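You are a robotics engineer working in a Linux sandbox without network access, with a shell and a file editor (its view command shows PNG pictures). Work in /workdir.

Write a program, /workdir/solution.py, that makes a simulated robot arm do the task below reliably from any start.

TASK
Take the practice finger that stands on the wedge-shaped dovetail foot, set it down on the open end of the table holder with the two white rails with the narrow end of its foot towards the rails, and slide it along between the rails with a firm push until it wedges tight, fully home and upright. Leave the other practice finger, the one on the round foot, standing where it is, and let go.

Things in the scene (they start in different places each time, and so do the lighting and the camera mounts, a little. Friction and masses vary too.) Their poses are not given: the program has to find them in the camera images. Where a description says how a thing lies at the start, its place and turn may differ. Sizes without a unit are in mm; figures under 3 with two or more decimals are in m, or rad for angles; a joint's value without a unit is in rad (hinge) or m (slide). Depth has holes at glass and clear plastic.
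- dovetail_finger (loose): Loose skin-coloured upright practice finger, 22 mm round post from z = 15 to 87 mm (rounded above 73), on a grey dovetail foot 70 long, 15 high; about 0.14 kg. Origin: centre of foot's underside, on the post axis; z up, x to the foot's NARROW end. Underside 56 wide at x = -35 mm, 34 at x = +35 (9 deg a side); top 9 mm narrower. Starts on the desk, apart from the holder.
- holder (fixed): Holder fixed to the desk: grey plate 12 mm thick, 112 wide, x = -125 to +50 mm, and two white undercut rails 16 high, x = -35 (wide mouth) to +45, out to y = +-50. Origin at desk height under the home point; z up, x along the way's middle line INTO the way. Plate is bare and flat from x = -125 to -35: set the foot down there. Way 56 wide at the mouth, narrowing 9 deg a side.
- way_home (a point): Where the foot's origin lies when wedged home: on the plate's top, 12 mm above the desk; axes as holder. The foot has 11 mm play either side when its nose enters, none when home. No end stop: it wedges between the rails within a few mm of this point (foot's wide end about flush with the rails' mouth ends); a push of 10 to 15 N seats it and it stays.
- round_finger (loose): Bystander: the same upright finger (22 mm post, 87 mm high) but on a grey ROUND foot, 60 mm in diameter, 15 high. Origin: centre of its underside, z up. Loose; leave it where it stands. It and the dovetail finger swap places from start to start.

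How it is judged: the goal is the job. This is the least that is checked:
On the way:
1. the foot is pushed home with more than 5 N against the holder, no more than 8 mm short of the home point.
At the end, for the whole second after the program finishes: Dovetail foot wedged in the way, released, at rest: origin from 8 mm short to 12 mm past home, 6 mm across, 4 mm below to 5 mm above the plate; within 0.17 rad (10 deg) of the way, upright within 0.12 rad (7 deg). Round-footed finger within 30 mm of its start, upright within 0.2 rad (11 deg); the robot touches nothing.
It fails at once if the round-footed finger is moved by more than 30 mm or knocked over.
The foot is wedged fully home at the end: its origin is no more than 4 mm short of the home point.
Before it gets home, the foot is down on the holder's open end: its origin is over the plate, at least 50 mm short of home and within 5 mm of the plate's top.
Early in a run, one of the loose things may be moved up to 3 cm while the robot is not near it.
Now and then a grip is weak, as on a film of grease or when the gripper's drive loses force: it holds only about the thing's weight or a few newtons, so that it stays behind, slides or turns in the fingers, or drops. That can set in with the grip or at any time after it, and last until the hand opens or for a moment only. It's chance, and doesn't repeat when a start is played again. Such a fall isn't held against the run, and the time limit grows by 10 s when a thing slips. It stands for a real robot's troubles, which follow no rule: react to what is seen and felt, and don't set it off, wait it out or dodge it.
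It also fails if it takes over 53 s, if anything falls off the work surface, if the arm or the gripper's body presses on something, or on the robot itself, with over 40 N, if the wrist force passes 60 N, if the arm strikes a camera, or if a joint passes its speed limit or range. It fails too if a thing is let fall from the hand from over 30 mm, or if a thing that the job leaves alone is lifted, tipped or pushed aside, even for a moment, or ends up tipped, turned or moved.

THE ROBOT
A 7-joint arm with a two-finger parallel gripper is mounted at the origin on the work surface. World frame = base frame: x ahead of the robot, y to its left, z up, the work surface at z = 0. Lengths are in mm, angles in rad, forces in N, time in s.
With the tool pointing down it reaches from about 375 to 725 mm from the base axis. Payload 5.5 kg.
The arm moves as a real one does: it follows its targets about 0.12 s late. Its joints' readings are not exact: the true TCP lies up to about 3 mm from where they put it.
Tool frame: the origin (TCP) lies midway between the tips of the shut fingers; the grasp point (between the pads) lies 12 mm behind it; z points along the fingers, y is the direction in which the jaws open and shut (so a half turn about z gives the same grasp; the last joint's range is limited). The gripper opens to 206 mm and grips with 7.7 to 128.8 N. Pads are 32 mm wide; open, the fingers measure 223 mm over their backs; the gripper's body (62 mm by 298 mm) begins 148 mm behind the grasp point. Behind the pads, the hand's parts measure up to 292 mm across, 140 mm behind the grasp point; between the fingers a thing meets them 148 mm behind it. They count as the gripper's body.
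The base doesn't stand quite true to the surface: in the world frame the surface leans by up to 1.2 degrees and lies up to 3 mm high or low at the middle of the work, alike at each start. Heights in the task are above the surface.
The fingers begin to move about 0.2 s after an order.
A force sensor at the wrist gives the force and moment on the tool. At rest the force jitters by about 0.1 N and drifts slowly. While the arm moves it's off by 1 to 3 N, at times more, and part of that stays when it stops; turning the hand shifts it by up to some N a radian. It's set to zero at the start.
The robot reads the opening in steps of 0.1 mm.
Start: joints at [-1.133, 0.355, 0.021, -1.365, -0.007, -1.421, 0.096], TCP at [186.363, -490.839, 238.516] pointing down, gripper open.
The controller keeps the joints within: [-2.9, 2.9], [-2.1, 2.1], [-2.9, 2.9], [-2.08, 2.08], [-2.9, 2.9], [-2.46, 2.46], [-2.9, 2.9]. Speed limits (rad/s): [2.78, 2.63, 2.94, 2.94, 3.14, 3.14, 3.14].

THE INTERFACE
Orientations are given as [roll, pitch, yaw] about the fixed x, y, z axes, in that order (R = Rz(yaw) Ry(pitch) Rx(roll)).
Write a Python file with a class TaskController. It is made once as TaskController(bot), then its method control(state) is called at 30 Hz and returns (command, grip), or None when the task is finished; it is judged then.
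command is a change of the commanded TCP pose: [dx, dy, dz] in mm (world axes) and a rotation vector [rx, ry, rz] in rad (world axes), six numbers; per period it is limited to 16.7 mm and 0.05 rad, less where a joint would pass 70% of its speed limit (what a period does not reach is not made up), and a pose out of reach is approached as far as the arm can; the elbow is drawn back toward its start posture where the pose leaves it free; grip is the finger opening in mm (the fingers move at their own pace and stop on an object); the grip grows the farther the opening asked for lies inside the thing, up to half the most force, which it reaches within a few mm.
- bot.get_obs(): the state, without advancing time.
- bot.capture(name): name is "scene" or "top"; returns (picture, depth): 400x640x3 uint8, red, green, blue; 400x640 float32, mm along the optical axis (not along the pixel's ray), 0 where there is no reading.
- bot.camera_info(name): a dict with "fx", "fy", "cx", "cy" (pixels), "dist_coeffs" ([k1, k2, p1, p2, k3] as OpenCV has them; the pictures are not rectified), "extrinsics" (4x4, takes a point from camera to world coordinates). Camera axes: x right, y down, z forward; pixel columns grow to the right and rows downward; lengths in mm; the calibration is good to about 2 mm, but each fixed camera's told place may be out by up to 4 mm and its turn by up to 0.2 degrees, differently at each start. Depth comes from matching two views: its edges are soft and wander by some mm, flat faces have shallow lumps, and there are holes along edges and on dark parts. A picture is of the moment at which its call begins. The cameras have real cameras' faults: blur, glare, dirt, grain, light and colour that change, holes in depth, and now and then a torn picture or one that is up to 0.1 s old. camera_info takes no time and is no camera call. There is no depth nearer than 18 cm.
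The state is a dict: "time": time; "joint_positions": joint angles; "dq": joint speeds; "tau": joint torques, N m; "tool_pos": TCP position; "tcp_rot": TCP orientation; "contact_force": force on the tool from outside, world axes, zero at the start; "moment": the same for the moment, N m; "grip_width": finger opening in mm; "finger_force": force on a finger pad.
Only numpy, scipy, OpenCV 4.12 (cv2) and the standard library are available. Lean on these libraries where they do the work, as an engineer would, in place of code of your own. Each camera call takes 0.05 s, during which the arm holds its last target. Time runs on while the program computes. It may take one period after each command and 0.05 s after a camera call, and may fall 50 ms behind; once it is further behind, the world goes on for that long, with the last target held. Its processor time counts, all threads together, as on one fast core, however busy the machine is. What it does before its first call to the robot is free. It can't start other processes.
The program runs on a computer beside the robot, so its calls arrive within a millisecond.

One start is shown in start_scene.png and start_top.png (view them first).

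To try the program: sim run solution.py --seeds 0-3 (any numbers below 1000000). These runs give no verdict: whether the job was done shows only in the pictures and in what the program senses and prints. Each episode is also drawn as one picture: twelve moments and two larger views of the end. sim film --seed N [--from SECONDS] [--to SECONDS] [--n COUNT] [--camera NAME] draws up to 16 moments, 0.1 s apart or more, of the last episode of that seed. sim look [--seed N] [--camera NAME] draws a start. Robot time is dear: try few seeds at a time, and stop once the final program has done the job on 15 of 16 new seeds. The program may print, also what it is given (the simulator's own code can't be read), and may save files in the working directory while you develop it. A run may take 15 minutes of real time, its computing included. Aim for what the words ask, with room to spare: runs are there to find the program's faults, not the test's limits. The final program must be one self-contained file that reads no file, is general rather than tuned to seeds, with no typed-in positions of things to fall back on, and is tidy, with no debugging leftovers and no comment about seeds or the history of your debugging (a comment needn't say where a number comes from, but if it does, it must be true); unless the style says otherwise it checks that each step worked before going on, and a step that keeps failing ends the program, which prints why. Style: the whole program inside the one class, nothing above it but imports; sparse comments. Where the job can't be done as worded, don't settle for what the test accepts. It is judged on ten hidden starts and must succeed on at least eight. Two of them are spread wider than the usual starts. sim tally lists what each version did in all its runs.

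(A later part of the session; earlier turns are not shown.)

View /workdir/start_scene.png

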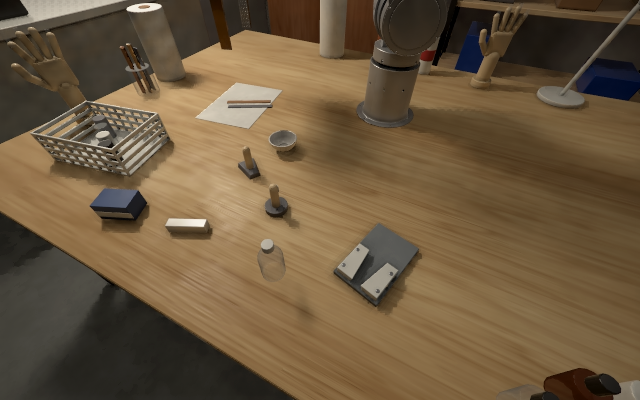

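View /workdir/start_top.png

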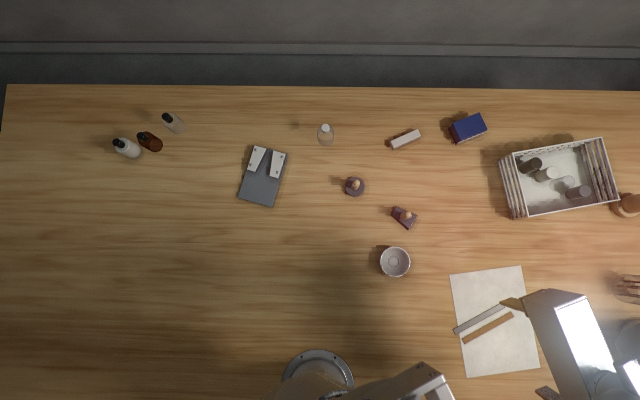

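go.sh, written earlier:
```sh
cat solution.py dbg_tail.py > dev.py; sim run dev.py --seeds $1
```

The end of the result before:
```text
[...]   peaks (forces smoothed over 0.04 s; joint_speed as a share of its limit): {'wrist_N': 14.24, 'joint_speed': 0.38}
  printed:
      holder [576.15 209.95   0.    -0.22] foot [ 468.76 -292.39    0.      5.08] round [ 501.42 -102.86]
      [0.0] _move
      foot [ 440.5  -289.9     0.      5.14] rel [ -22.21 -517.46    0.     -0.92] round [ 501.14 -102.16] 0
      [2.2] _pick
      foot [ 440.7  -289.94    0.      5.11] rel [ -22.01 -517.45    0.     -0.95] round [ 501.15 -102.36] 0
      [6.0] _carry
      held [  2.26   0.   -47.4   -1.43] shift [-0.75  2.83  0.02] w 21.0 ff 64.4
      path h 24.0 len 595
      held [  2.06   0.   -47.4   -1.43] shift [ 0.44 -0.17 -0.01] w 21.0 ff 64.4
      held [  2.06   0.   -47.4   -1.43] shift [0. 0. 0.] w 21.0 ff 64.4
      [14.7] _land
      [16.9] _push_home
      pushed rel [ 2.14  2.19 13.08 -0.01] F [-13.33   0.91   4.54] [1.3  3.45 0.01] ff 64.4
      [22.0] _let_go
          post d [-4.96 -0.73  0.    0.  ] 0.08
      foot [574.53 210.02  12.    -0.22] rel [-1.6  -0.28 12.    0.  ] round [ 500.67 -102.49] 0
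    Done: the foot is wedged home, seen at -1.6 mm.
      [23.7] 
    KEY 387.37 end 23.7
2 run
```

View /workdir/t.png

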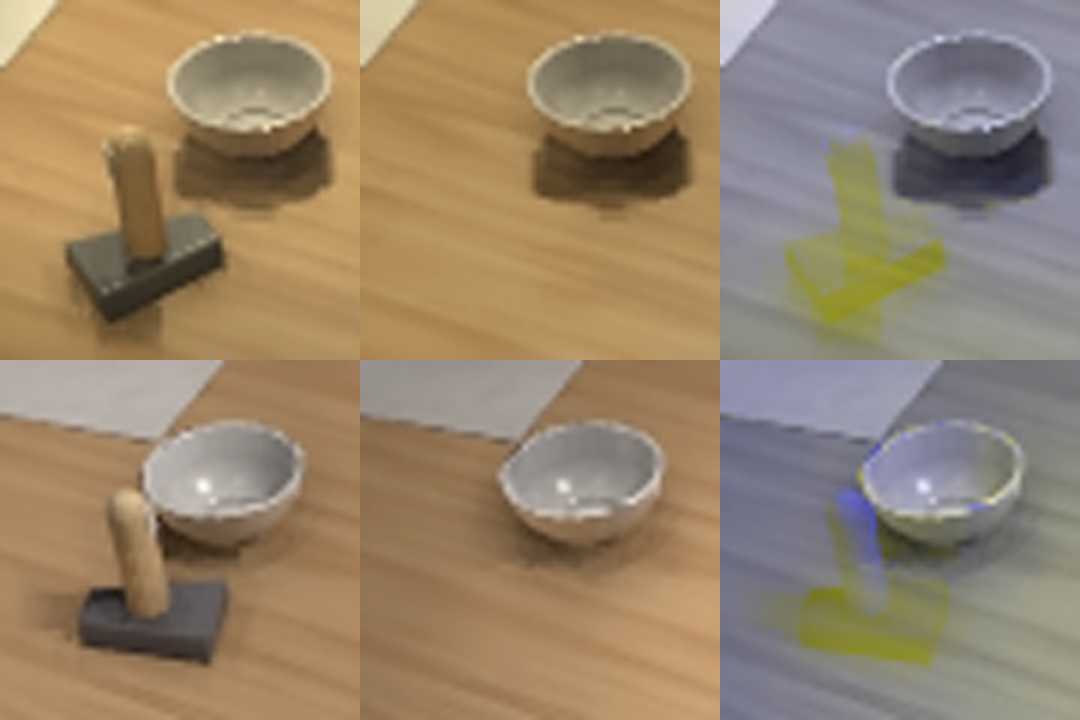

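```bash
cd /workdir && md5sum solution.py && sim run solution.py --seeds 400-407 2>&1 | grep -v "drawn\|printed"
```

```bash
cd /workdir && cat solution.py
```

```text
c225a226f41978a57384095604791e90  solution.py
seed 400: ran (22.61 s, 0.47 s of it while the program computed)
  peaks (forces smoothed over 0.04 s; joint_speed as a share of its limit): {'wrist_N': 17.07, 'joint_speed': 0.32}
    Done: the foot is wedged home, seen at -2.3 mm.
seed 401: ran (23.82 s, 0.63 s of it while the program computed)
  peaks (forces smoothed over 0.04 s; joint_speed as a share of its limit): {'wrist_N': 18.82, 'joint_speed': 0.48}
    Done: the foot is wedged home, seen at -1.9 mm.
seed 402: ran (22.71 s, 0.39 s of it while the program computed)
  peaks (forces smoothed over 0.04 s; joint_speed as a share of its limit): {'wrist_N': 17.59, 'joint_speed': 0.2}
    Done: the foot is wedged home, seen at -1.6 mm.
seed 403: ran (21.75 s, 0.5 s of it while the program computed)
  peaks (forces smoothed over 0.04 s; joint_speed as a share of its limit): {'wrist_N': 30.03, 'joint_speed': 0.42}
    Done: the foot is wedged home, seen at -1.6 mm.
seed 404: ran (23.32 s, 0.43 s of it while the program computed)
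  peaks (forces smoothed over 0.04 s; joint_speed as a share of its limit): {'wrist_N': 17.3, 'joint_speed': 0.42}
    Done: the foot is wedged home, seen at -2.6 mm.
seed 405: ran (31.37 s, 0.72 s of it while the program computed)
  peaks (forces smoothed over 0.04 s; joint_speed as a share of its limit): {'wrist_N': 18.81, 'joint_speed': 0.22}
    9.3 s: The grip has gone weak.
    Done: the foot is wedged home, seen at -1.2 mm.
seed 406: ran (21.24 s, 0.49 s of it while the program computed)
  peaks (forces smoothed over 0.04 s; joint_speed as a share of its limit): {'wrist_N': 16.79, 'joint_speed': 0.4}
    Done: the foot is wedged home, seen at -1.4 mm.
seed 407: ran (22.22 s, 0.43 s of it while the program computed)
  peaks (forces smoothed over 0.04 s; joint_speed as a share of its limit): {'wrist_N': 13.73, 'joint_speed': 0.25}
    Done: the foot is wedged home, seen at -2.1 mm.
8 run
```

```text
from collections import deque
from types import SimpleNamespace

import cv2
import numpy as np
from scipy import ndimage, optimize, sparse
from scipy.sparse import csgraph
from scipy.spatial.transform import Rotation


class TaskController:
    """Picks up the dovetail finger, carries it low to the holder and wedges it home.

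    Poses are (x, y, z, yaw) in a frame that lies in the desk's surface. Units: mm, rad, N, s.
    """

    class Setback(Exception):
        """A step did not work; the finger is let go of, found again and regripped."""

    PERIOD = 1 / 30
    ATTEMPTS, LAST_RETRY = 6, 40.0
    PLATE_TOP, RAIL_TOP, FOOT_TOP, POST_TOP, FOOT_REACH = 12.0, 28.0, 15.0, 87.0, 45.0
    WEIGHT, PUSH, PRESS = 1.4, 14.0, 3.5
    OPEN, SHUT = 58.0, 2.0
    # Heights of the fingertips above the foot's underside.
    HOVER, LOW_HOVER, LOW_GRIP, HIGH_GRIP = 140.0, 112.0, 27.0, 47.0
    LIFT = 24.0
    # Carrying heights, each with the mapped height it may pass over: depth reads thin rims too low.
    LEVELS = ((LIFT, 15), (36.0, 15), (62.0, 36), (105.0, 70))
    LANDING = np.array([-85.0, 0.0, PLATE_TOP, 0.0])
    CELL, MAP_CORNER, MAP_SHAPE = 4.0, np.array([100.0, -760.0]), (200, 380)

    def __init__(self, bot):
        cv2.setNumThreads(1)
        self.bot = bot
        self.shapes = self._build_shapes()
        self.cells = self.MAP_CORNER + self.CELL * np.dstack(np.indices(self.MAP_SHAPE))
        self.cameras = {name: self._build_camera(name) for name in ("top", "scene")}
        self.grip = self.OPEN
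        self.held = None
        self.target = np.zeros(4)
        self.plan = self._job()

    def control(self, state):
        self.state = state
        return next(self.plan, None)

    # ---- the job

    def _job(self):
        for _ in range(self.ATTEMPTS):
            try:
                self._survey()
                break
            except self.Setback as setback:
                print(setback)
                yield np.zeros(6), self.grip
        else:
            print("Stopped: the holder and the two fingers were not found.")
            return
        self._take_over()
        yield from self._move(self._above_foot(self.HOVER, self._grasp_yaw()), 400)
        pushed, shortfall = False, np.inf
        for attempts_left in range(self.ATTEMPTS, -1, -1):
            try:
                self._locate()
                if pushed and self._is_between_rails(self.foot):
                    before, shortfall = shortfall, -self._relative(self.holder, self.foot)[0]
                    if shortfall < 3:
                        print(f"Done: the foot is wedged home, seen at {-shortfall:+.1f} mm.")
                        return
                    if shortfall < 6 and (before - shortfall < 1.5 or self.state["time"] > self.LAST_RETRY):
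                        print(f"Stopped: the foot is tight, but looks {shortfall:.1f} mm short of home.")
                        return
                if attempts_left:
                    pushed = False
                    yield from self._pick()
                    if not self._is_in_way():
                        yield from self._carry()
                        yield from self._land()
                    yield from self._push_home()
                    pushed = True
            except self.Setback as setback:
                print(f"{self.state['time']:.1f} s: {setback}")
            yield from self._let_go()
        print(f"Stopped: the foot was not seen home after {self.ATTEMPTS} attempts.")

    def _is_between_rails(self, pose):
        x, y = self._relative(self.holder, pose)[:2]
        return -55 < x < 20 and abs(y) < 20

    def _is_in_way(self):
        x, y, _, yaw = self._relative(self.holder, self.foot)
        return self._is_between_rails(self.foot) or (-100 < x < 0 and abs(y) < 6 and abs(yaw) < 0.12)

    def _grasp_yaw(self):
        """Jaws across the foot if the last joint and the neighbours allow: the round post takes any angle."""
        bearing = np.arctan2(self.foot[1], self.foot[0])
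        backs = [(x, side * (self.OPEN / 2 + 11)) for x in (-16, 0, 16) for side in (1, -1)]

        def cost(yaw):
            room = self._room(self.foot[:2] + self._turn(backs, yaw)).min()
            return abs(self._wrap(yaw - self.foot[3])) + 0.1 * abs(yaw - self.target[3]) + 0.2 * max(18 - room, 0)

        turns = self._wrap(self.foot[3] - bearing + np.linspace(-1.6, 1.6, 33))
        return min(bearing + turns[abs(turns) < 2.5], key=cost)

    def _above_foot(self, height, yaw):
        return np.r_[self.foot[:2], self.foot[2] + height, yaw]

    def _pick(self):
        for _ in range(4):
            yaw = self._grasp_yaw()
            if np.linalg.norm(self.foot[:2] - self.target[:2]) > 40:
                yield from self._move(self._above_foot(self.HOVER, yaw), 250)
            yield from self._move(self._above_foot(self.LOW_HOVER, yaw), 150)
            self._locate()
            if np.linalg.norm(self.foot[:2] - self.target[:2]) < 4:
                break
        else:
            raise self.Setback("The finger is not seen at rest under the hand.")
        height = self.LOW_GRIP if self._room(self.foot[None, :2])[0] > 32 else self.HIGH_GRIP
        if not (yield from self._move(self._above_foot(height, yaw), 120, guard=9)):
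            raise self.Setback("The hand met something on its way down.")
        view = self._look()
        if not self._is_between_rails(self.foot) and self._shows(view, "dovetail", self.foot):
            self.foot[:2] = self._fit_foot(view, self.foot)[:2]
            if np.linalg.norm(self.foot[:2] - self.target[:2]) > 4:
                yield from self._move(self._above_foot(height, yaw), 60, guard=9)
        self.zero = yield from self._rest_wrench()
        self.zero[2] -= self.WEIGHT  # as the sensor would read with the finger hanging free
        for opening in np.linspace(self.OPEN, self.SHUT, 16):
            self.grip = opening
            yield from self._hold(1)
        yield from self._hold(6)
        self.held = self._relative(self._tcp(), self.foot) * (1, 0, 1, 1)
        self._check_grip()

    def _check_grip(self):
        if not 19.5 < self.state["grip_width"] < 25:
            raise self.Setback("The post is not squarely between the fingers.")
        if self.state["finger_force"] < 25:
            raise self.Setback("The grip has gone weak.")

    def _carried(self):
        return self._compose(self._tcp(), self.held)

    def _hand_for(self, xy, height, yaw):
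        """The hand's pose, at its given yaw, that brings the foot to a place."""
        return np.r_[xy, height, yaw] - self._turn(self.held * (1, 1, 1, 0), yaw)

    def _draw_clear(self):
        """Slides the foot out from under the rails or a neighbour's rim, so that it can be lifted."""
        here = self._carried()[:2]
        if self.foot[2]:
            x, y = self._relative(self.holder, self.foot)[:2]
            place = self._compose(self.holder, np.array([min(x, self.LANDING[0]), y, 0, 0]))[:2]
        else:
            angles = np.linspace(0, 2 * np.pi, 24, endpoint=False)
            steps = np.vstack([reach * np.c_[np.cos(angles), np.sin(angles)] for reach in range(0, 55, 5)])
            steps = steps[self._plate_distance(here + steps) >= min(self._plate_distance(here), self.FOOT_REACH + 5)]
            gain = np.minimum(self._room(here + steps), self.FOOT_REACH + 15) - 0.5 * np.linalg.norm(steps, axis=1)
            place = here + steps[gain.argmax()]
        distance = np.linalg.norm(place - here)
        if distance > 4:
            for xy, speed in ((here + 2 * (place - here) / distance, 12), (place, 35)):
                yield from self._carry_along([xy], self.foot[2] + 4, self.target[3], speed, guard=30)

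    def _carry(self):
        yield from self._draw_clear()
        yield from self._carry_along([self._carried()[:2]], self.LIFT, self.target[3], speed=60, guard=30)
        yield from self._check_held()
        path, height = self._plan_path()
        if height > self.LIFT:
            yield from self._carry_along(path[:1], height, self.target[3])
        # The last look against the desk, where the foot shows best, is taken just short of the plate.
        near = np.argmax(self._plate_distance(path) < self.FOOT_REACH + 15)
        for leg in (path[:near + 1], path[near:]):
            bearing = np.arctan2(leg[-1, 1], leg[-1, 0])
            yaw = bearing + np.clip(self._wrap(self.holder[3] - self.held[3] - bearing), -2.6, 2.6)
            yield from self._carry_along(leg, height, yaw)
            yield from self._check_held()

    def _carry_along(self, path, height, yaw, speed=170, guard=10):
        yaws = np.linspace(self.target[3], yaw, len(path) + 1)[1:]
        poses = [self._hand_for(xy, height, turn) for xy, turn in zip(path, yaws)]
        if not (yield from self._move(poses, speed, guard)):
            raise self.Setback("The foot met something while it was carried.")

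    def _land(self):
        goal = self._compose(self.holder, self.LANDING)
        yaw = self.target[3] + self._wrap(goal[3] - self.held[3] - self.target[3])
        yield from self._carry_along([goal[:2]], self.PLATE_TOP + 5, yaw, speed=50)
        self.zero = yield from self._rest_wrench()
        # The arm is very stiff downwards, so it feels for the plate at a crawl.
        if (yield from self._move(self.target - (0, 0, 10, 0), 4, guard=self.PRESS)):
            raise self.Setback("The plate was not felt under the foot.")
        yield from self._hold(5)

    def _push_home(self):
        """Slides the foot along the way, yielding to the rails sideways and in yaw, until the push is firm."""
        lowest = self.target[2] - 4
        firm = 0
        for _ in range(int(9 / self.PERIOD)):
            wrench = self._wrench() - self.zero
            along, across, up = self._turn(wrench[:3], -self.holder[3])
            x = self._relative(self.holder, self._carried())[0]
            firm = firm + 1 if -along > self.PUSH - 2 and abs(wrench[5]) < 0.25 else 0
            if firm > 15:
                return
            if x > 11:
                raise self.Setback("The fingers slid along the post in the push.")
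            self._check_grip()
            cruise = np.interp(x, (-45, -12), (45, 13))
            speed = [np.clip(0.8 * (self.PUSH + along), -8, 13) * cruise / 13,
                     np.clip(0.6 * self._beyond(across, 0.7), -10, 10),
                     np.clip(0.3 * (up - self.PRESS), -3, 3),
                     np.clip(0.25 * self._beyond(wrench[5], 0.03), -0.15, 0.15)]
            pose = self.target + self._turn(speed, self.holder[3]) * self.PERIOD
            pose[2] = max(pose[2], lowest)
            yield self._command(pose)
        raise self.Setback("The push did not become firm.")

    def _set_down(self, standing):
        """Lowers the hand to just above the pose at which the foot stands, or until the foot is felt to."""
        for gap, speed in ((26, 40), (2, 13)):
            stop = standing + (0, 0, gap, 0)
            if self.target[2] > stop[2] + 3 and not (yield from self._move(stop, speed, guard=5)):
                return

    def _let_go(self):
        if self.held is not None:
            foot = self._carried()
            self.foot = np.r_[foot[:2], self._floor(foot[:2]), foot[3]]
            if self.state["grip_width"] > 6:
                yield from self._set_down(self.target - (0, 0, foot[2] - self.foot[2], 0))
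            self.held, self.grip = None, self.OPEN
            yield from self._hold(15)
        # A hand that is up already goes higher, in case it was in the camera's way.
        height = np.clip(self.target[2] + 40, self.foot[2] + self.HOVER, 240)
        yield from self._move(np.r_[self.target[:2], height, self.target[3]], 180)

    # ---- moving and feeling

    def _take_over(self):
        self.sent = np.array(self.state["tool_pos"]), Rotation.from_euler("xyz", self.state["tcp_rot"])
        self.target = self._tcp()

    def _tcp(self):
        position = self.desk_turn.inv().apply(self.state["tool_pos"] - self.desk_origin)
        yaw = self.target[3] + self._wrap(self.state["tcp_rot"][2] - self.target[3])
        return np.r_[position, yaw]

    def _wrench(self):
        return np.r_[self.state["contact_force"], self.state["moment"]]

    def _rest_wrench(self):
        readings = []
        for _ in range(4):
            yield from self._hold(1)
            readings.append(self._wrench())
        return np.mean(readings, axis=0)

    def _command(self, pose):
        position = self.desk_turn.apply(pose[:3]) + self.desk_origin
        turn = self.desk_turn * Rotation.from_euler("xyz", (np.pi, 0, pose[3]))
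        change = np.r_[position - self.sent[0], (turn * self.sent[1].inv()).as_rotvec()]
        self.sent, self.target = (position, turn), np.array(pose)
        return change, float(self.grip)

    def _hold(self, periods):
        for _ in range(periods):
            yield self._command(self.target)

    def _move(self, poses, speed, guard=np.inf):
        """Follows the poses smoothly. Stops and returns False if the force changes by more than guard."""
        poses = np.vstack([self.target, poses])
        legs = np.diff(poses, axis=0)
        twist = np.diff(poses[:, 3] - np.arctan2(poses[:, 1], poses[:, 0]))  # about the last joint's share
        times = np.max([np.linalg.norm(legs[:, :3], axis=1) / speed, abs(legs[:, 3]) / 1.3, abs(twist) / 1.6], axis=0)
        times = np.r_[0, np.cumsum(times + 1e-6)]
        ramp = np.hanning(int(np.interp(speed, (10, 150), (5, 17))))[1:-1]
        rate = np.convolve(np.ones(int(times[-1] / self.PERIOD) + 1), ramp)
        clock = np.cumsum(np.r_[rate, np.zeros(6)]) * times[-1] / rate.sum()
        # The sensor drifts as the hand turns, so only a quick change counts.
        recent = deque([self._wrench()[:3]], maxlen=14)
        for now in clock:
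            yield self._command(np.array([np.interp(now, times, column) for column in poses.T]))
            recent.append(self._wrench()[:3])
            change = recent[-1] - recent[0]
            if np.linalg.norm(change) > guard:
                yield self._command(self._tcp() + np.r_[0.3 * change / np.linalg.norm(change), 0])
                return False
        if self._lag() > 10:
            yield from self._hold(12)
            if self._lag() > 6:
                # What the arm could not reach is not made up, so go on from where it is.
                self._take_over()
        return True

    def _lag(self):
        return np.linalg.norm((self._tcp() - self.target) * (1, 1, 1, 100))

    # ---- planning the carry

    def _plate_distance(self, xy):
        local = self._turn(xy - self.holder[:2], -self.holder[3])
        return np.linalg.norm(np.maximum(abs(local + (37.5, 0)) - (87.5, 56), 0), axis=-1)

    def _floor(self, xy):
        return self.PLATE_TOP if self._plate_distance(xy) == 0 else 0.0

    def _note_clutter(self, grid):
        """Adds to the map what is neither the holder nor one of the two fingers."""
< truncated lines 315-451 >
...elf.held
        change[3] = self._wrap(change[3])
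        if abs(change[1]) > 11:
            raise self.Setback("The finger hangs askew.")
        change = self._beyond(change, np.array((6, 6, 0, 0.14) if over_plate else (0, 0, 0, 0.06)))
        # The jaws centre the post, so an offset across them is the arm's error against the camera.
        error = self._turn((0, change[1], 0, 0), hand[3])
        self.desk_origin = self.desk_origin - self.desk_turn.apply(error[:3])
        self.target = self.target + error
        self.held += change * (1, 0, 0, 1)
        if abs(self.held[0]) > 12:
            raise self.Setback("The post is at the edge of the pads.")

    # ---- cameras

    def _build_camera(self, name):
        info = self.bot.camera_info(name)
        matrix = np.array([[info["fx"], 0, info["cx"]], [0, info["fy"], info["cy"]], [0, 0, 1]])
        pixels = np.dstack(np.meshgrid(np.arange(640.0), np.arange(400.0))).reshape(-1, 1, 2)
        flat = cv2.undistortPoints(pixels, matrix, np.asarray(info["dist_coeffs"])).reshape(400, 640, 2)
        rays = np.dstack([flat, np.ones((400, 640))]).astype(np.float32)
        return SimpleNamespace(focal=info["fx"], centre=matrix[:2, 2], rays=rays,
                               extrinsics=np.array(info["extrinsics"]))

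    def _shoot(self, name):
        """The median of three frames, which drops a torn or stale one."""
        def median(a, b, c):
            return np.maximum(np.minimum(a, b), np.minimum(np.maximum(a, b), c))

        pictures, depths = zip(*[self.bot.capture(name) for _ in range(3)])
        return median(*pictures), median(*depths)

    @staticmethod
    def _cloud(camera, depth, mount):
        return cv2.transform(camera.rays * depth[..., None], mount[:3])

    @staticmethod
    def _fit_plane(cloud):
        """The desk as (a, b, c) in z = a x + b y + c."""
        p = cloud[::3, ::3].reshape(-1, 3).astype(float)
        p = p[(p[:, 0] > 200) & (p[:, 0] < 800) & (abs(p[:, 1]) < 500) & (abs(p[:, 2]) < 35)]
        basis = np.c_[p[:, :2], np.ones(len(p))]
        keep = np.ones(len(p), bool)
        for band in (12, 7, 5, 4):
            plane = np.linalg.lstsq(basis[keep], p[keep, 2], rcond=None)[0]
            keep = abs(p[:, 2] - basis @ plane) < band
        return plane

    def _find_desk(self, shots):
        planes = [self._fit_plane(self._cloud(camera, shots[name][1], camera.extrinsics))
                  for name, camera in self.cameras.items()]
        a, b, c = np.average(planes, axis=0, weights=(1, 2))
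        self.desk_turn = Rotation.from_rotvec([b, -a, 0])
        self.desk_origin = np.array([0, 0, c])
        to_desk = np.eye(4)
        to_desk[:3, :3] = self.desk_turn.inv().as_matrix()
        to_desk[:3, 3] = -to_desk[:3, :3] @ self.desk_origin
        for name, camera in self.cameras.items():
            camera.mount = to_desk @ camera.extrinsics
            camera.plane = self._fit_plane(self._cloud(camera, shots[name][1], camera.mount))

    def _view(self, name, shot):
        camera = self.cameras[name]
        picture, depth = shot
        cloud = self._cloud(camera, depth, camera.mount)
        a, b, c = camera.plane.astype(np.float32)
        height = cloud[..., 2] - (a * cloud[..., 0] + b * cloud[..., 1] + c)
        height[depth <= 0] = np.nan
        return SimpleNamespace(camera=camera, picture=picture, xy=cloud[..., :2], height=height,
                               hidden=np.zeros(height.shape, bool))

    def _look(self):
        """A view from the scene camera, with the gripper and the round finger blanked out."""
        view = self._view("scene", self._shoot("scene"))
        inner = self.state["grip_width"] / 2 - 2
        profile = ((inner, -2), (inner + 14, -2), (inner, 160), (inner + 28, 160))
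        parts = [[(x, side * y, z) for x in (-19, 19) for y, z in profile] for side in (1, -1)]
        parts.append([(x, y, z) for x in (-35, 35) for y in (-153, 153) for z in (155, 270)])
        for part in parts:
            view.hidden |= self._silhouette(view.camera, part, self._tcp(), 0)
        view.height[view.hidden] = np.nan
        view.grid = self._height_map(view)
        view.posts = self._follow_bystander(view)
        for part in self.shapes["round"]:
            view.hidden |= self._silhouette(view.camera, part, self.bystander, 0)
        return view

    def _shows(self, view, shape, pose):
        """Whether enough of a foot is in sight, and has depth, to be measured."""
        return np.isnan(view.height[self._silhouette(view.camera, self.shapes[shape][0], pose, 0)]).mean() < 0.62

    # ---- finding things by their height

    def _height_map(self, view):
        filled = np.nan_to_num(view.height)
        height = cv2.medianBlur(filled, 3)
        # Depth beside a tall thing's edge is smeared, so it is left out.
        smeared = cv2.dilate(filled, np.ones((5, 5), np.uint8)) > filled + 40
        valid = (abs(height - view.height) < 8) & (view.height < 135) & ~smeared
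        cells = np.round((view.xy[valid] - self.MAP_CORNER) / self.CELL).astype(int)
        inside = ((cells >= 0) & (cells < self.MAP_SHAPE)).all(1)
        grid = np.zeros(self.MAP_SHAPE, np.float32)
        np.maximum.at(grid, tuple(cells[inside].T), height[valid][inside])
        return grid

    def _find_posts(self, grid):
        labels, count = ndimage.label(ndimage.binary_dilation(grid > 55))
        posts = []
        for number in range(1, count + 1):
            blob = (labels == number) & (grid > 55)
            cells = self.cells[blob]
            xy = cells.mean(0)
            if (len(cells) >= 4 and np.ptp(cells, axis=0).max() < 50
                    and 65 < grid[blob].max() < 108 and 280 < np.hypot(*xy) < 800):
                posts.append(xy)
        return posts

    def _find_holder(self, grid):
        half = 29
        offsets = np.dstack(np.mgrid[-half:half + 1, -half:half + 1]) * self.CELL
        grid = np.minimum(grid, 40)
        matches = []
        for yaw in np.linspace(-np.pi, np.pi, 48, endpoint=False):
            x, y = np.moveaxis(self._turn(offsets, -yaw) - (37.5, 0), -1, 0)
            plate = (x > -125) & (x < 50) & (abs(y) < 56)
            rails = (x > -35) & (x < 45) & (abs(y) < 50) & (abs(y) > 17.7 - 0.158 * x)
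            template = np.float32(np.where(rails, self.RAIL_TOP, self.PLATE_TOP * plate))
            window = np.float32(ndimage.binary_dilation(plate, iterations=3))
            gain = (2 * cv2.matchTemplate(grid, template, cv2.TM_CCORR)
                    - cv2.matchTemplate(grid ** 2, window, cv2.TM_CCORR))
            _, peak, _, (column, row) = cv2.minMaxLoc(gain)
            matches.append((peak / (template ** 2).sum(), *self.cells[row + half, column + half], 0, yaw))
        score, *middle = max(matches)
        if score < 0.6:
            raise self.Setback("The holder is not seen.")
        return self._compose(np.array(middle), (37.5, 0, 0, 0))

    # ---- fitting shapes to the colour pictures

    def _build_shapes(self):
        """Each thing is a list of convex, evenly coloured parts, in painting order."""
        def ring(radius, z, count=12):
            a = np.linspace(0, 2 * np.pi, count, endpoint=False)
            return np.c_[radius * np.cos(a), radius * np.sin(a), np.full(count, z)]

        def block(bottom, top):
            return [np.vstack([bottom, top]), np.array(top, float)]

        def wedge(rear, nose, z):
            return [(-35, -rear, z), (-35, rear, z), (35, nose, z), (35, -nose, z)]

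        def plate(z):
            return [(x, y, z) for x in (-125, 50) for y in (-56, 56)]

        def rail(side):
            bottom = [(-35, 28), (45, 15.3), (45, 50), (-35, 50)]
            top = [(-35, 23.2), (45, 10.5), (45, 50), (-35, 50)]
            return block([(x, side * y, self.PLATE_TOP) for x, y in bottom],
                         [(x, side * y, self.RAIL_TOP) for x, y in top])

        post = np.vstack([ring(11, self.FOOT_TOP), ring(11, 75), ring(8, 83), ring(3, self.POST_TOP)])
        left, right = rail(1), rail(-1)
        return {
            "dovetail": block(wedge(28, 17, 0), wedge(23.5, 12.5, self.FOOT_TOP)) + [post],
            "round": block(ring(30, 0, 20), ring(30, self.FOOT_TOP, 20)) + [post],
            "post": [post],
            "holder": block(plate(0), plate(self.PLATE_TOP)) + [left[0], right[0], left[1], right[1]],
        }

    def _project(self, camera, points, pose):
        p = (self._turn(points, pose[3]) + pose[:3] - camera.mount[:3, 3]) @ camera.mount[:3, :3]
        return camera.focal * p[:, :2] / p[:, 2:]

    def _coverage(self, camera, points, pose, pixels):
        hull = self._project(camera, points, pose)
        hull = hull[cv2.convexHull(hull.astype(np.float32), returnPoints=False)[:, 0]]
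        edges = np.roll(hull, -1, 0) - hull
        normals = edges[:, ::-1] * (1, -1) / (np.hypot(*edges.T)[:, None] + 1e-9)
        outside = (normals @ pixels - (normals * hull).sum(1)[:, None]).max(0)
        return 0.5 - 0.5 * np.tanh(outside / 0.8)

    def _silhouette(self, camera, points, pose, margin):
        hull = cv2.convexHull(np.int32(np.round(self._project(camera, points, pose) + camera.centre)))
        mask = cv2.fillConvexPoly(np.zeros(camera.rays.shape[:2], np.uint8), hull, 1)
        return cv2.polylines(mask, [hull], True, 1, 2 * margin + 1) > 0

    def _patch(self, view, shape, pose, margin, holder=None):
        """The pixels round a thing, as features, with the parts of the holder that lie behind it."""
        camera = view.camera
        body = self.shapes["round"][0] * (1.3, 1.3, 1) if shape in ("round", "dovetail") else self.shapes[shape][0]
        ceiling = 45 if shape == "holder" else pose[2] + self.POST_TOP + 20
        blocked = cv2.dilate(np.uint8(view.height > ceiling), np.ones((5, 5), np.uint8)) > 0
        index = np.nonzero(self._silhouette(camera, body, pose, margin) & ~blocked & ~view.hidden)
        if len(index[0]) < 60:
            raise self.Setback("The camera's view is blocked.")
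        pixels = camera.focal * camera.rays[index][:, :2].T.astype(float)
        r, g, b = view.picture[index].astype(float).T
        usual = max(np.median(r + g + b), 1)
        light = (r + g + b) / usual + 0.15
        # Warmth tells wood from grey whatever the shadows, lightness tells the greys apart,
        # and relief tells a foot from its shadow and from the equally grey plate.
        warmth = (r - b) / (light * usual)
        relief = np.clip((view.height[index] - pose[2]) / self.FOOT_TOP, 0, 1)
        if shape == "post":
            weights = (6, 0.5, 0)
        elif holder is not None and self._plate_distance(pose[:2]) < 20:
            weights = (6, 0.8, 1.5)
        else:
            weights = (6, 1.3, 1.05)
        features = np.array([warmth, np.sqrt(light), relief]) * np.reshape(weights, (3, 1))
        backdrop = [] if holder is None else [self._coverage(camera, part, holder, pixels)
                                              for part in self.shapes["holder"]]
        patch = SimpleNamespace(camera=camera, pixels=pixels, features=features,
                                backdrop=[layer for layer in backdrop if layer.max() > 0.1])
        patch.variance = np.mean(self._residual(patch, []) ** 2) + 1e-9
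        return patch

    @staticmethod
    def _residual(patch, layers):
        """What remains of the patch when each layer's visible part is given its best colour."""
        free = np.ones(patch.features.shape[1])
        visible = []
        for layer in (patch.backdrop + layers)[::-1]:
            visible.append(free * layer)
            free = free - visible[-1]
        visible = np.array(visible + [free])
        residuals = []
        for feature in patch.features:
            known = np.isfinite(feature)
            basis, values = visible[:, known], feature[known]
            colours = np.linalg.solve(basis @ basis.T + 1e-3 * np.eye(len(basis)), basis @ values)
            residuals.append(values - colours @ basis)
        return np.concatenate(residuals)

    def _misfit(self, patch, shape, pose):
        return self._residual(patch, [self._coverage(patch.camera, part, pose, patch.pixels)
                                      for part in self.shapes[shape]])

    def _refine(self, patch, shape, pose):
        """The best pose at the same height, and the share of the patch's variance it leaves unexplained."""
        axes = np.array([(1, 0, 0, 0), (0, 1, 0, 0), (0, 0, 0, 1 / 30)])[:2 if shape in ("round", "post") else 3]

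        def residual(d):
            return self._misfit(patch, shape, pose + d @ axes)

        fit = optimize.least_squares(residual, np.zeros(len(axes)), lambda d: optimize.approx_fprime(d, residual, 0.1),
                                     x_scale=5.0, ftol=2e-3, max_nfev=12)
        return pose + fit.x @ axes, np.mean(fit.fun ** 2) / patch.variance

    def _fit(self, view, shape, pose, holder=None):
        for margin in (6, 3):
            pose, misfit = self._refine(self._patch(view, shape, pose, margin, holder), shape, pose)
        return pose, misfit

    def _fit_finger(self, views, guess, holder=None):
        """Fits both kinds of foot near a place, the dovetail at any yaw."""
        starts = [self._refine(self._patch(view, "round", guess, 5, holder), "round", guess)[0] for view in views]
        patches = [self._patch(view, "round", pose, 3, holder) for view, pose in zip(views, starts)]
        rounds = [self._refine(patch, "round", pose) for patch, pose in zip(patches, starts)]

        def cost(yaw):
            return sum(np.log(np.mean(self._misfit(patch, "dovetail", np.r_[pose[:3], yaw]) ** 2))
                       for patch, pose in zip(patches, starts))

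        yaw = min(np.linspace(0, 2 * np.pi, 24, endpoint=False), key=cost)
        options = [[self._refine(patch, "dovetail", np.r_[pose[:3], yaw + flip])
                    for patch, pose in zip(patches, starts)] for flip in (0, np.pi)]
        poses, misfits = zip(*min(options, key=lambda fits: np.prod([fit[1] for fit in fits])))
        round_poses, round_misfits = zip(*rounds)
        return SimpleNamespace(pose=np.mean(poses, axis=0), misfit=np.mean(misfits),
                               round_pose=np.mean(round_poses, axis=0), round_misfit=np.mean(round_misfits))

    # ---- plane geometry

    @staticmethod
    def _wrap(angle):
        return (angle + np.pi) % (2 * np.pi) - np.pi

    @staticmethod
    def _beyond(value, band):
        return value - np.clip(value, -band, band)

    @staticmethod
    def _turn(points, yaw):
        c, s = np.cos(yaw), np.sin(yaw)
        turned = np.array(points, float)
        turned[..., :2] = turned[..., :2] @ np.array([[c, s], [-s, c]])
        return turned

    def _compose(self, frame, local):
        return frame + self._turn(local, frame[3])

    def _relative(self, frame, pose):
        local = self._turn(pose - frame, -frame[3])
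        local[3] = self._wrap(local[3])
        return local
```

```bash
cd /workdir && sim run solution.py --seeds 408-415 2>&1 | grep -v "printed"; ls -t pics | head -20
```

```bash
cd /workdir && sed -n 312,455p solution.py
```

```text
seed 408: ran (23.72 s, 0.47 s of it while the program computed)
  peaks (forces smoothed over 0.04 s; joint_speed as a share of its limit): {'wrist_N': 14.75, 'joint_speed': 0.5}
    Done: the foot is wedged home, seen at -2.3 mm.
seed 409: ran (39.24 s, 0.42 s of it while the program computed)
  peaks (forces smoothed over 0.04 s; joint_speed as a share of its limit): {'wrist_N': 44.42, 'joint_speed': 0.29}
    8.0 s: The grip has gone weak.
    Stopped: the foot is tight, but looks 4.4 mm short of home.
seed 410: ran (24.55 s, 0.47 s of it while the program computed)
  peaks (forces smoothed over 0.04 s; joint_speed as a share of its limit): {'wrist_N': 15.03, 'joint_speed': 0.39}
    Done: the foot is wedged home, seen at -0.5 mm.
seed 411: ran (32.67 s, 0.41 s of it while the program computed)
  peaks (forces smoothed over 0.04 s; joint_speed as a share of its limit): {'wrist_N': 15.62, 'joint_speed': 0.49}
    7.4 s: The grip has gone weak.
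    Done: the foot is wedged home, seen at -2.7 mm.
seed 412: ran (22.4 s, 0.32 s of it while the program computed)
  peaks (forces smoothed over 0.04 s; joint_speed as a share of its limit): {'wrist_N': 14.11, 'joint_speed': 0.23}
    Done: the foot is wedged home, seen at -1.6 mm.
seed 413: ran (23.25 s, 0.37 s of it while the program computed)
  peaks (forces smoothed over 0.04 s; joint_speed as a share of its limit): {'wrist_N': 16.58, 'joint_speed': 0.25}
    Done: the foot is wedged home, seen at -2.5 mm.
seed 414: ran (23.7 s, 0.43 s of it while the program computed)
  peaks (forces smoothed over 0.04 s; joint_speed as a share of its limit): {'wrist_N': 14.87, 'joint_speed': 0.52}
    Done: the foot is wedged home, seen at +2.0 mm.
seed 415: ran (22.55 s, 0.7 s of it while the program computed)
  peaks (forces smoothed over 0.04 s; joint_speed as a share of its limit): {'wrist_N': 14.01, 'joint_speed': 0.22}
    Done: the foot is wedged home, seen at -2.1 mm.
seed 408 drawn, picture: /workdir/pics/film_121_408.png
seed 409 drawn, picture: /workdir/pics/film_121_409.png
seed 410 drawn, picture: /workdir/pics/film_121_410.png
seed 411 drawn, picture: /workdir/pics/film_121_411.png
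seed 412 drawn, picture: /workdir/pics/film_121_412.png
seed 413 drawn, picture: /workdir/pics/film_121_413.png
seed 414 drawn, picture: /workdir/pics/film_121_414.png
seed 415 drawn, picture: /workdir/pics/film_121_415.png
8 run
film_121_415.png
film_121_414.png
film_121_413.png
film_121_412.png
film_121_411.png
film_121_410.png
film_121_409.png
film_121_408.png
film_113_407.png
film_113_406.png
film_113_405.png
film_113_404.png
film_113_403.png
film_113_402.png
film_113_401.png
film_113_400.png
film_105_302.png
film_105_125.png
film_103_302.png
part_4_302.png
```

```text

    def _note_clutter(self, grid):
        """Adds to the map what is neither the holder nor one of the two fingers."""
        x, y = np.moveaxis(self._turn(self.cells - self.foot[:2], -self.foot[3]), -1, 0)
        known = (abs(x) < 47) & (abs(y) < 36 - 0.158 * x) | (self._plate_distance(self.cells) < 12)
        known |= np.linalg.norm(self.cells - self.bystander[:2], axis=-1) < 42
        grid = ndimage.grey_opening(np.where(known, 0, grid), size=2)
        # A clear bottle shows only its cap.
        grid = np.maximum(grid, ndimage.maximum_filter(np.where(grid > 100, grid, 0), size=11))
        self.clutter = np.maximum(self.clutter, grid)
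        self.to_clutter = ndimage.distance_transform_edt(self.clutter < self.LEVELS[0][1]) * self.CELL

    def _room(self, points):
        """How far each point is from the nearest thing that must be left alone."""
        to_clutter = ndimage.map_coordinates(self.to_clutter, ((points - self.MAP_CORNER) / self.CELL).T, order=1)
        return np.minimum(to_clutter, np.linalg.norm(points - self.bystander[:2], axis=1) - 25)

    def _plan_path(self):
        """The lowest roomy way to the landing place, so that a finger that slips has little way to fall."""
        start, goal = self._carried()[:2], self._compose(self.holder, self.LANDING)[:2]
        cells = self.cells[::2, ::2]
        ends = [np.linalg.norm(cells - xy, axis=-1).argmin() for xy in (start, goal)]
        beyond_reach = np.maximum(abs(np.linalg.norm(cells, axis=-1) - 550) - 165, 0)
        to_bystander = np.linalg.norm(cells - self.bystander[:2], axis=-1) - self.bystander_doubt
        local = self._turn(cells - self.holder[:2], -self.holder[3])
        to_rails = np.linalg.norm(np.maximum(abs(local - (5, 0)) - (40, 50), 0), axis=-1)
        for height, passable in self.LEVELS:
            room = ndimage.distance_transform_edt(self.clutter < passable)[::2, ::2] * self.CELL
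            if height < self.POST_TOP:
                room = np.minimum(room, to_bystander - (25 if height == self.LIFT else 13))
            if height < self.RAIL_TOP:
                # The rails are fixed and well known, so they need a narrower berth.
                room = np.minimum(room, 2 * to_rails - 42)
            route = self._cheapest_route(1 + (np.maximum(95 - room, 0) / 20) ** 4 + (beyond_reach / 10) ** 2, *ends)
            if room.flat[route[:-1]].min(initial=np.inf) > self.FOOT_REACH + 7:
                path = np.vstack([start, cells.reshape(-1, 2)[route[1:-1]], goal])
                path[1:-1] = ndimage.gaussian_filter1d(path, 1.0, axis=0, mode="nearest")[1:-1]
                return path, height
        raise self.Setback("There is no free way to the holder.")

    @staticmethod
    def _cheapest_route(cost, start, goal):
        inner = np.arange(cost.size).reshape(cost.shape)[:-2, 2:-2].ravel()
        steps = np.array([(0, 1), (1, -2), (1, -1), (1, 0), (1, 1), (1, 2), (2, -1), (2, 1)])
        tails = np.tile(inner, len(steps))
        heads = tails + np.repeat(steps @ (cost.shape[1], 1), len(inner))
        weights = np.repeat(np.hypot(*steps.T), len(inner)) * (cost.flat[tails] + cost.flat[heads])
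        graph = sparse.csr_matrix((weights, (tails, heads)), shape=(cost.size, cost.size))
        _, previous = csgraph.dijkstra(graph, directed=False, indices=goal, return_predecessors=True)
        route = [start]
        while previous[route[-1]] >= 0:
            route.append(previous[route[-1]])
        return route

    # ---- looking

    def _survey(self):
        shots = {name: self._shoot(name) for name in self.cameras}
        self._find_desk(shots)
        views = [self._view(name, shot) for name, shot in shots.items()]
        grid = np.maximum(*[self._height_map(view) for view in views])
        holder = self._find_holder(grid)
        holders = [self._fit(view, "holder", holder)[0] for view in views]
        if np.linalg.norm(self._relative(*holders) * (1, 1, 1, 150)) > 18:
            raise self.Setback("The cameras disagree about the holder.")
        # From here on the scene camera works alone, so it is shifted to the two cameras' mean.
        shift = (holders[0] - holders[1])[:3] / 2
        self.holder = np.mean(holders, axis=0)
        fingers = [self._fit_finger(views, np.r_[xy, 0, 0]) for xy in self._find_posts(grid)]
        dovetails = [f for f in fingers if f.misfit < min(0.5, 0.9 * f.round_misfit)]
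        rounds = [f for f in fingers if f.round_misfit < min(0.5, 0.9 * f.misfit)]
        if not dovetails or not rounds:
            raise self.Setback("The two fingers could not be told apart.")
        self.foot = min(dovetails, key=lambda f: f.misfit).pose
        self.bystander = min(rounds, key=lambda f: f.round_misfit).round_pose
        self.bystander_doubt = 25
        self.clutter = np.zeros(self.MAP_SHAPE)
        self._note_clutter(grid)
        scene = self.cameras["scene"]
        scene.mount[:3, 3] += shift
        scene.plane[2] -= scene.plane[:2] @ shift[:2]

    def _locate(self):
        """Finds the dovetail finger afresh, with the hand open above it."""
        view = self._look()
        fits = []
        for xy in sorted(view.posts, key=lambda xy: np.linalg.norm(xy - self.foot[:2]))[:1] + [self.foot[:2]]:
            guess = np.r_[xy, self._floor(xy), self.holder[3]]
            if self._is_between_rails(guess):
                # The rails hide the foot's sides here, but they also set its yaw.
                fits.append(self._fit(view, "post", guess, self.holder))
            else:
                finger = self._fit_finger([view], guess, self.holder)
                fits.append((finger.pose, finger.misfit if finger.misfit < 1.3 * finger.round_misfit else 1))
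            if fits[-1][1] < 0.25:
                break
        pose, misfit = min(fits, key=lambda fit: fit[1])
        if misfit > 0.55:
            raise self.Setback("The dovetail finger is not seen standing.")
        self.foot = pose
        if not pose[2]:
            self._note_clutter(view.grid)

    def _follow_bystander(self, view):
        """Updates the round finger's place if it is in sight, and returns the other posts."""
        others = []
        for xy in self._find_posts(view.grid):
            moved = np.linalg.norm(xy - self.bystander[:2])
            if moved > min(45, np.linalg.norm(xy - self.foot[:2])):
                others.append(xy)
            elif self._shows(view, "round", np.r_[xy, 0, 0]):
                pose, misfit = self._fit(view, "round", np.r_[xy, 0, 0], self.holder)
                if misfit < 0.5:
                    self.bystander, self.bystander_doubt = pose, 0
        return others

    def _fit_foot(self, view, guess):
        pose, misfit = self._fit(view, "dovetail", guess, self.holder)
        if misfit > 0.7:
            raise self.Setback("The foot is not seen where it should be.")
        return pose

    def _check_held(self):
        """Measures how the finger hangs in the hand."""
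        yield from self._hold(4)
        self._check_grip()
        view = self._look()
        hand, foot = self._tcp(), self._carried()
        if not self._shows(view, "dovetail", foot):
            return
        over_plate = self._plate_distance(foot[:2]) < self.FOOT_REACH
        heights = view.height[np.linalg.norm(view.xy - foot[:2], axis=-1) < self.FOOT_REACH - 3]
        heights = heights[(heights > 7 + over_plate * self.PLATE_TOP) & (heights < hand[2])]
        counts = ndimage.gaussian_filter1d(np.bincount(np.int32(heights + 0.5), minlength=1).astype(float), 2.0)
        sunk = foot[2] - max(counts.argmax() - self.FOOT_TOP, 0)
        if sunk > 6:
            self.held[2] -= sunk
            raise self.Setback("The finger has slipped down.")
        self.held[2] -= max(sunk - 3, 0)
        change = self._relative(hand, self._fit_foot(view, self._carried())) - self.held
        change[3] = self._wrap(change[3])
        if abs(change[1]) > 11:
            raise self.Setback("The finger hangs askew.")
        change = self._beyond(change, np.array((6, 6, 0, 0.14) if over_plate else (0, 0, 0, 0.06)))
```

View /workdir/pics/film_121_409.png

```bash
cd /workdir && cat go.sh dbg_tail.py l.py rep.py
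```

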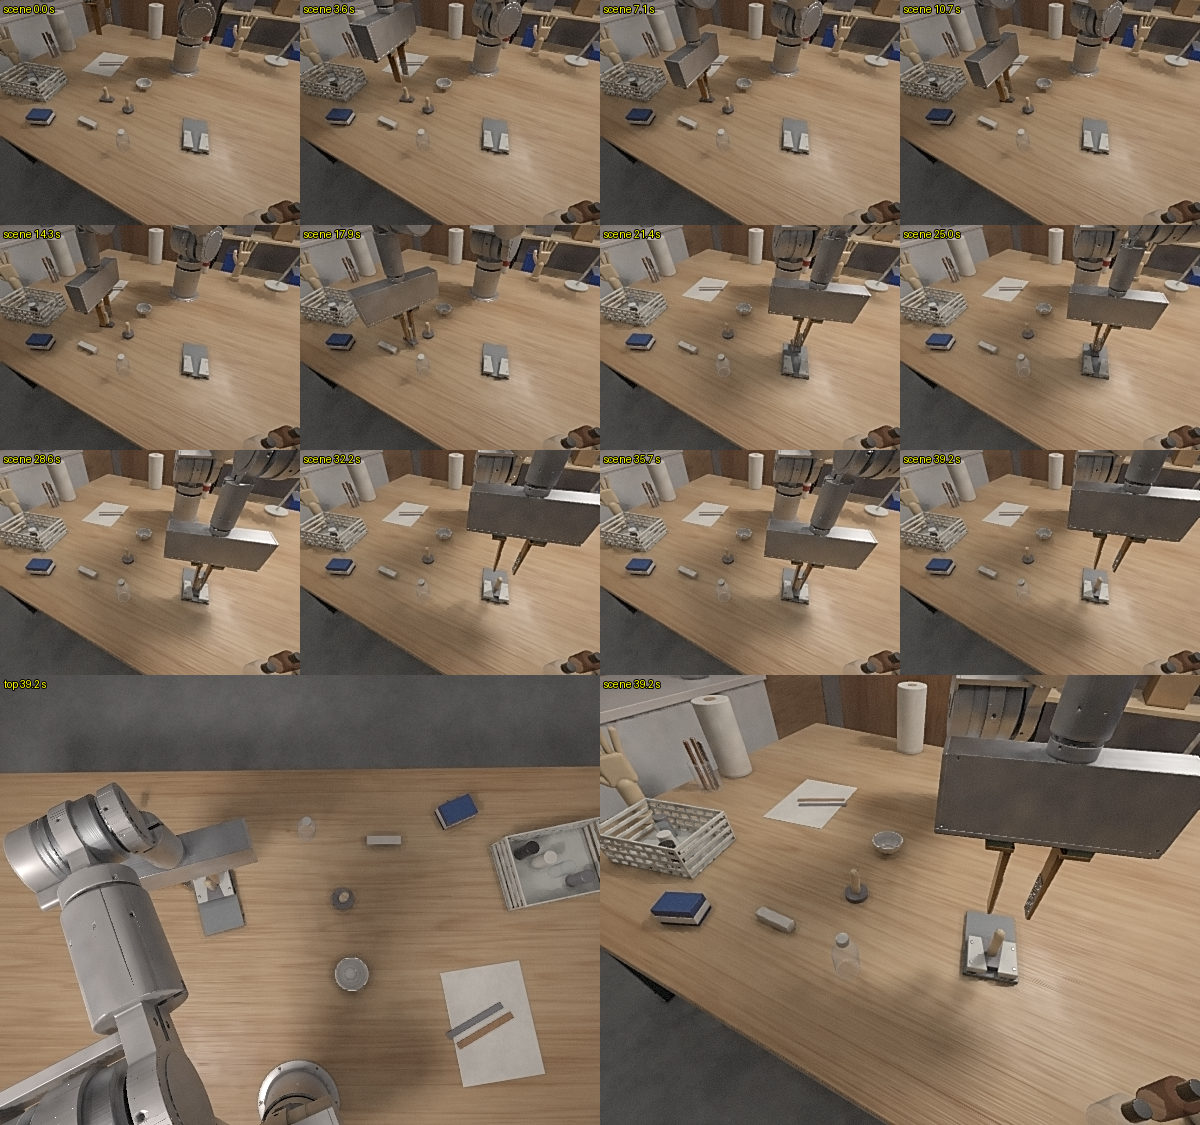

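```text
cat solution.py dbg_tail.py > dev.py; sim run dev.py --seeds $1

import pickle, os, inspect, traceback
np.set_printoptions(precision=2, suppress=True, linewidth=200)
Base = TaskController
class TaskController(Base):
    def __init__(s, bot):
        s.log=[]; s.views=[]; s.phase=''; s.paths=[]
        super().__init__(bot)
        s.key='%.2f'%s.cameras['top'].extrinsics[0,3]
    def control(s, st):
        try: r=super().control(st)
        except Exception:
            print(traceback.format_exc()); r=None
        g=s.plan; names=[]
        while g is not None and hasattr(g,'gi_code'): names.append(g.gi_code.co_name); g=g.gi_yieldfrom
        ph=names[1] if len(names)>1 else ''
        if ph!=s.phase: print('  [%.1f] %s'%(st['time'],ph)); s.phase=ph
        if hasattr(s,'sent'): s.log.append((ph,np.r_[st['time'],s._tcp(),s.target,s._wrench(),st['grip_width'],st['finger_force'],st['joint_positions']]))
        if r is None or st['time']>52.5 and not hasattr(s,'saved'):
            s.saved=1
            keep={k:getattr(s,k,None) for k in('log','views','paths','holder','desk_turn','desk_origin','clutter','bystander','zero','held')}
            keep['cams']={n:(getattr(c,'mount',None),getattr(c,'plane',None),s.bot.camera_info(n)) for n,c in s.cameras.items()}
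            pickle.dump(keep,open('runs/%s.pkl'%s.key,'wb')); print('KEY',s.key,'end %.1f'%st['time'])
        return r
    def _shoot(s,name):
        shot=super()._shoot(name)
        who=[f.function for f in inspect.stack(0)[1:4]]
        s.views.append(dict(name=name,shot=shot,who=who,t=s.state['time'],tcp=s._tcp() if hasattr(s,'sent') else None,**{k:np.copy(getattr(s,k,None)) for k in('held','foot','bystander')},width=s.state['grip_width']))
        return shot
    def _survey(s):
        super()._survey(); print('  holder',s.holder,'foot',s.foot,'round',s.bystander[:2])
    def _locate(s):
        super()._locate(); print('  foot',s.foot,'rel',s._relative(s.holder,s.foot),'round',s.bystander[:2],s.bystander_doubt)
    def _fit_finger(s,*a,**k):
        f=super()._fit_finger(*a,**k); print('      finger %.2f round %.2f'%(f.misfit,f.round_misfit)); return f
    def _plan_path(s):
        r=super()._plan_path(); s.paths.append(r); print('  path h',r[1],'len %.0f'%np.linalg.norm(np.diff(r[0],axis=0),axis=1).sum()); return r
    def _check_held(s):
        o=s.desk_origin.copy()
        yield from super()._check_held(); print('  held',s.held,'shift',o-s.desk_origin,'w %.1f ff %.1f'%(s.state['grip_width'],s.state['finger_force']))
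    def _fit(s,view,shape,pose,holder=None):
        r=super()._fit(view,shape,pose,holder)
        if shape!='round' or r[1]>.35: print('      %s d'%shape,s._relative(pose,r[0]),'%.2f'%r[1])
        return r
    def _push_home(s):
        try: yield from super()._push_home()
        finally:
            w=s._wrench()-s.zero
            print('  pushed rel',s._relative(s.holder,s._compose(s._tcp(),s.held)),'F',s._turn(w[:3],-s.holder[3]),w[3:],'ff %.1f'%s.state['finger_force'])
import pickle,sys,numpy as np
np.set_printoptions(precision=2,suppress=True,linewidth=220)
d=pickle.load(open(f'runs/{sys.argv[1]}.pkl','rb'));a,b,k=map(float,sys.argv[2:5])
h=d['holder'];c,s=np.cos(h[3]),np.sin(h[3]);R=np.array([[c,-s,0],[s,c,0],[0,0,1]])
for ph,r in d['log'][::int(k)]:
    if a<=r[0]<=b: print('%-10s %5.2f'%(ph,r[0]),np.r_[(r[1:4]-h[:3])@R,np.degrees(r[4]-h[3])],np.r_[(r[5:8]-r[1:4])@R,np.degrees(r[8]-r[4])],r[9:12]@R,r[12:15]@R,r[15:17])
from r import *
big=[];maps=[]
for k in sys.argv[1:]:
    c,d=restore(k)
    L=np.array([r for _,r in d['log']]);ph=np.array([p for p,_ in d['log']])
    dF=np.linalg.norm(L[:,9:12],axis=1)
    print(k,{str(p):round(dF[ph==p].max(),1) for p in dict.fromkeys(ph)},'q7',L[:,-1].min().round(2),L[:,-1].max().round(2),'track',np.linalg.norm(L[-1,1:4]-L[-1,5:8]).round(1))
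    im=d['views'][-1]['shot'][0]
    X,Y=np.meshgrid(np.arange(-60,60,1/3),np.arange(-55,55,1/3),indexing='ij')
    cam=c.cameras['scene'];q=(c._project(cam,np.c_[X.ravel(),Y.ravel(),np.full(X.size,27.5)],c.holder)+cam.centre).astype(np.float32).reshape(*X.shape,2)
    o=cv2.remap(im[...,::-1],q[...,0],q[...,1],cv2.INTER_LANCZOS4).astype(float);o=np.clip(o*130/o.mean(),0,255).astype(np.uint8)
    for x in(-35,35,45):
        for a,b in((0,40),(150,180),(290,330)):cv2.line(o,(a,int((x+60)*3)),(b,int((x+60)*3)),(0,255,0),1)
    cv2.putText(o,k,(5,20),0,.6,(255,255,255))
    m=cv2.applyColorMap(np.clip(d['clutter']*2.5,0,255).astype(np.uint8),cv2.COLORMAP_TURBO);m=cv2.resize(m,None,fx=2,fy=2,interpolation=0)
    px=lambda p:np.int32((np.array(p)[...,:2]-c.MAP_CORNER)[...,::-1]/2)
    cv2.circle(m,px(d['bystander']),15,(0,0,255),1);cv2.circle(m,px(d['bystander']),5,(0,0,255),-1)
    for part in c.shapes['holder'][1:]: cv2.polylines(m,[cv2.convexHull(px(c._turn(part,c.holder[3])+c.holder[:3]))],True,(255,255,255))
    for p in L[ph=='_carry'][::8]: cv2.circle(m,px(p[1:3]),22,(0,200,0),1)
    big.append(np.hstack([o,m[::-1,::-1][20:380,170:640]]))
cv2.imwrite('t.png',grid([big[i:i+2] for i in range(0,len(big),2)]))
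```

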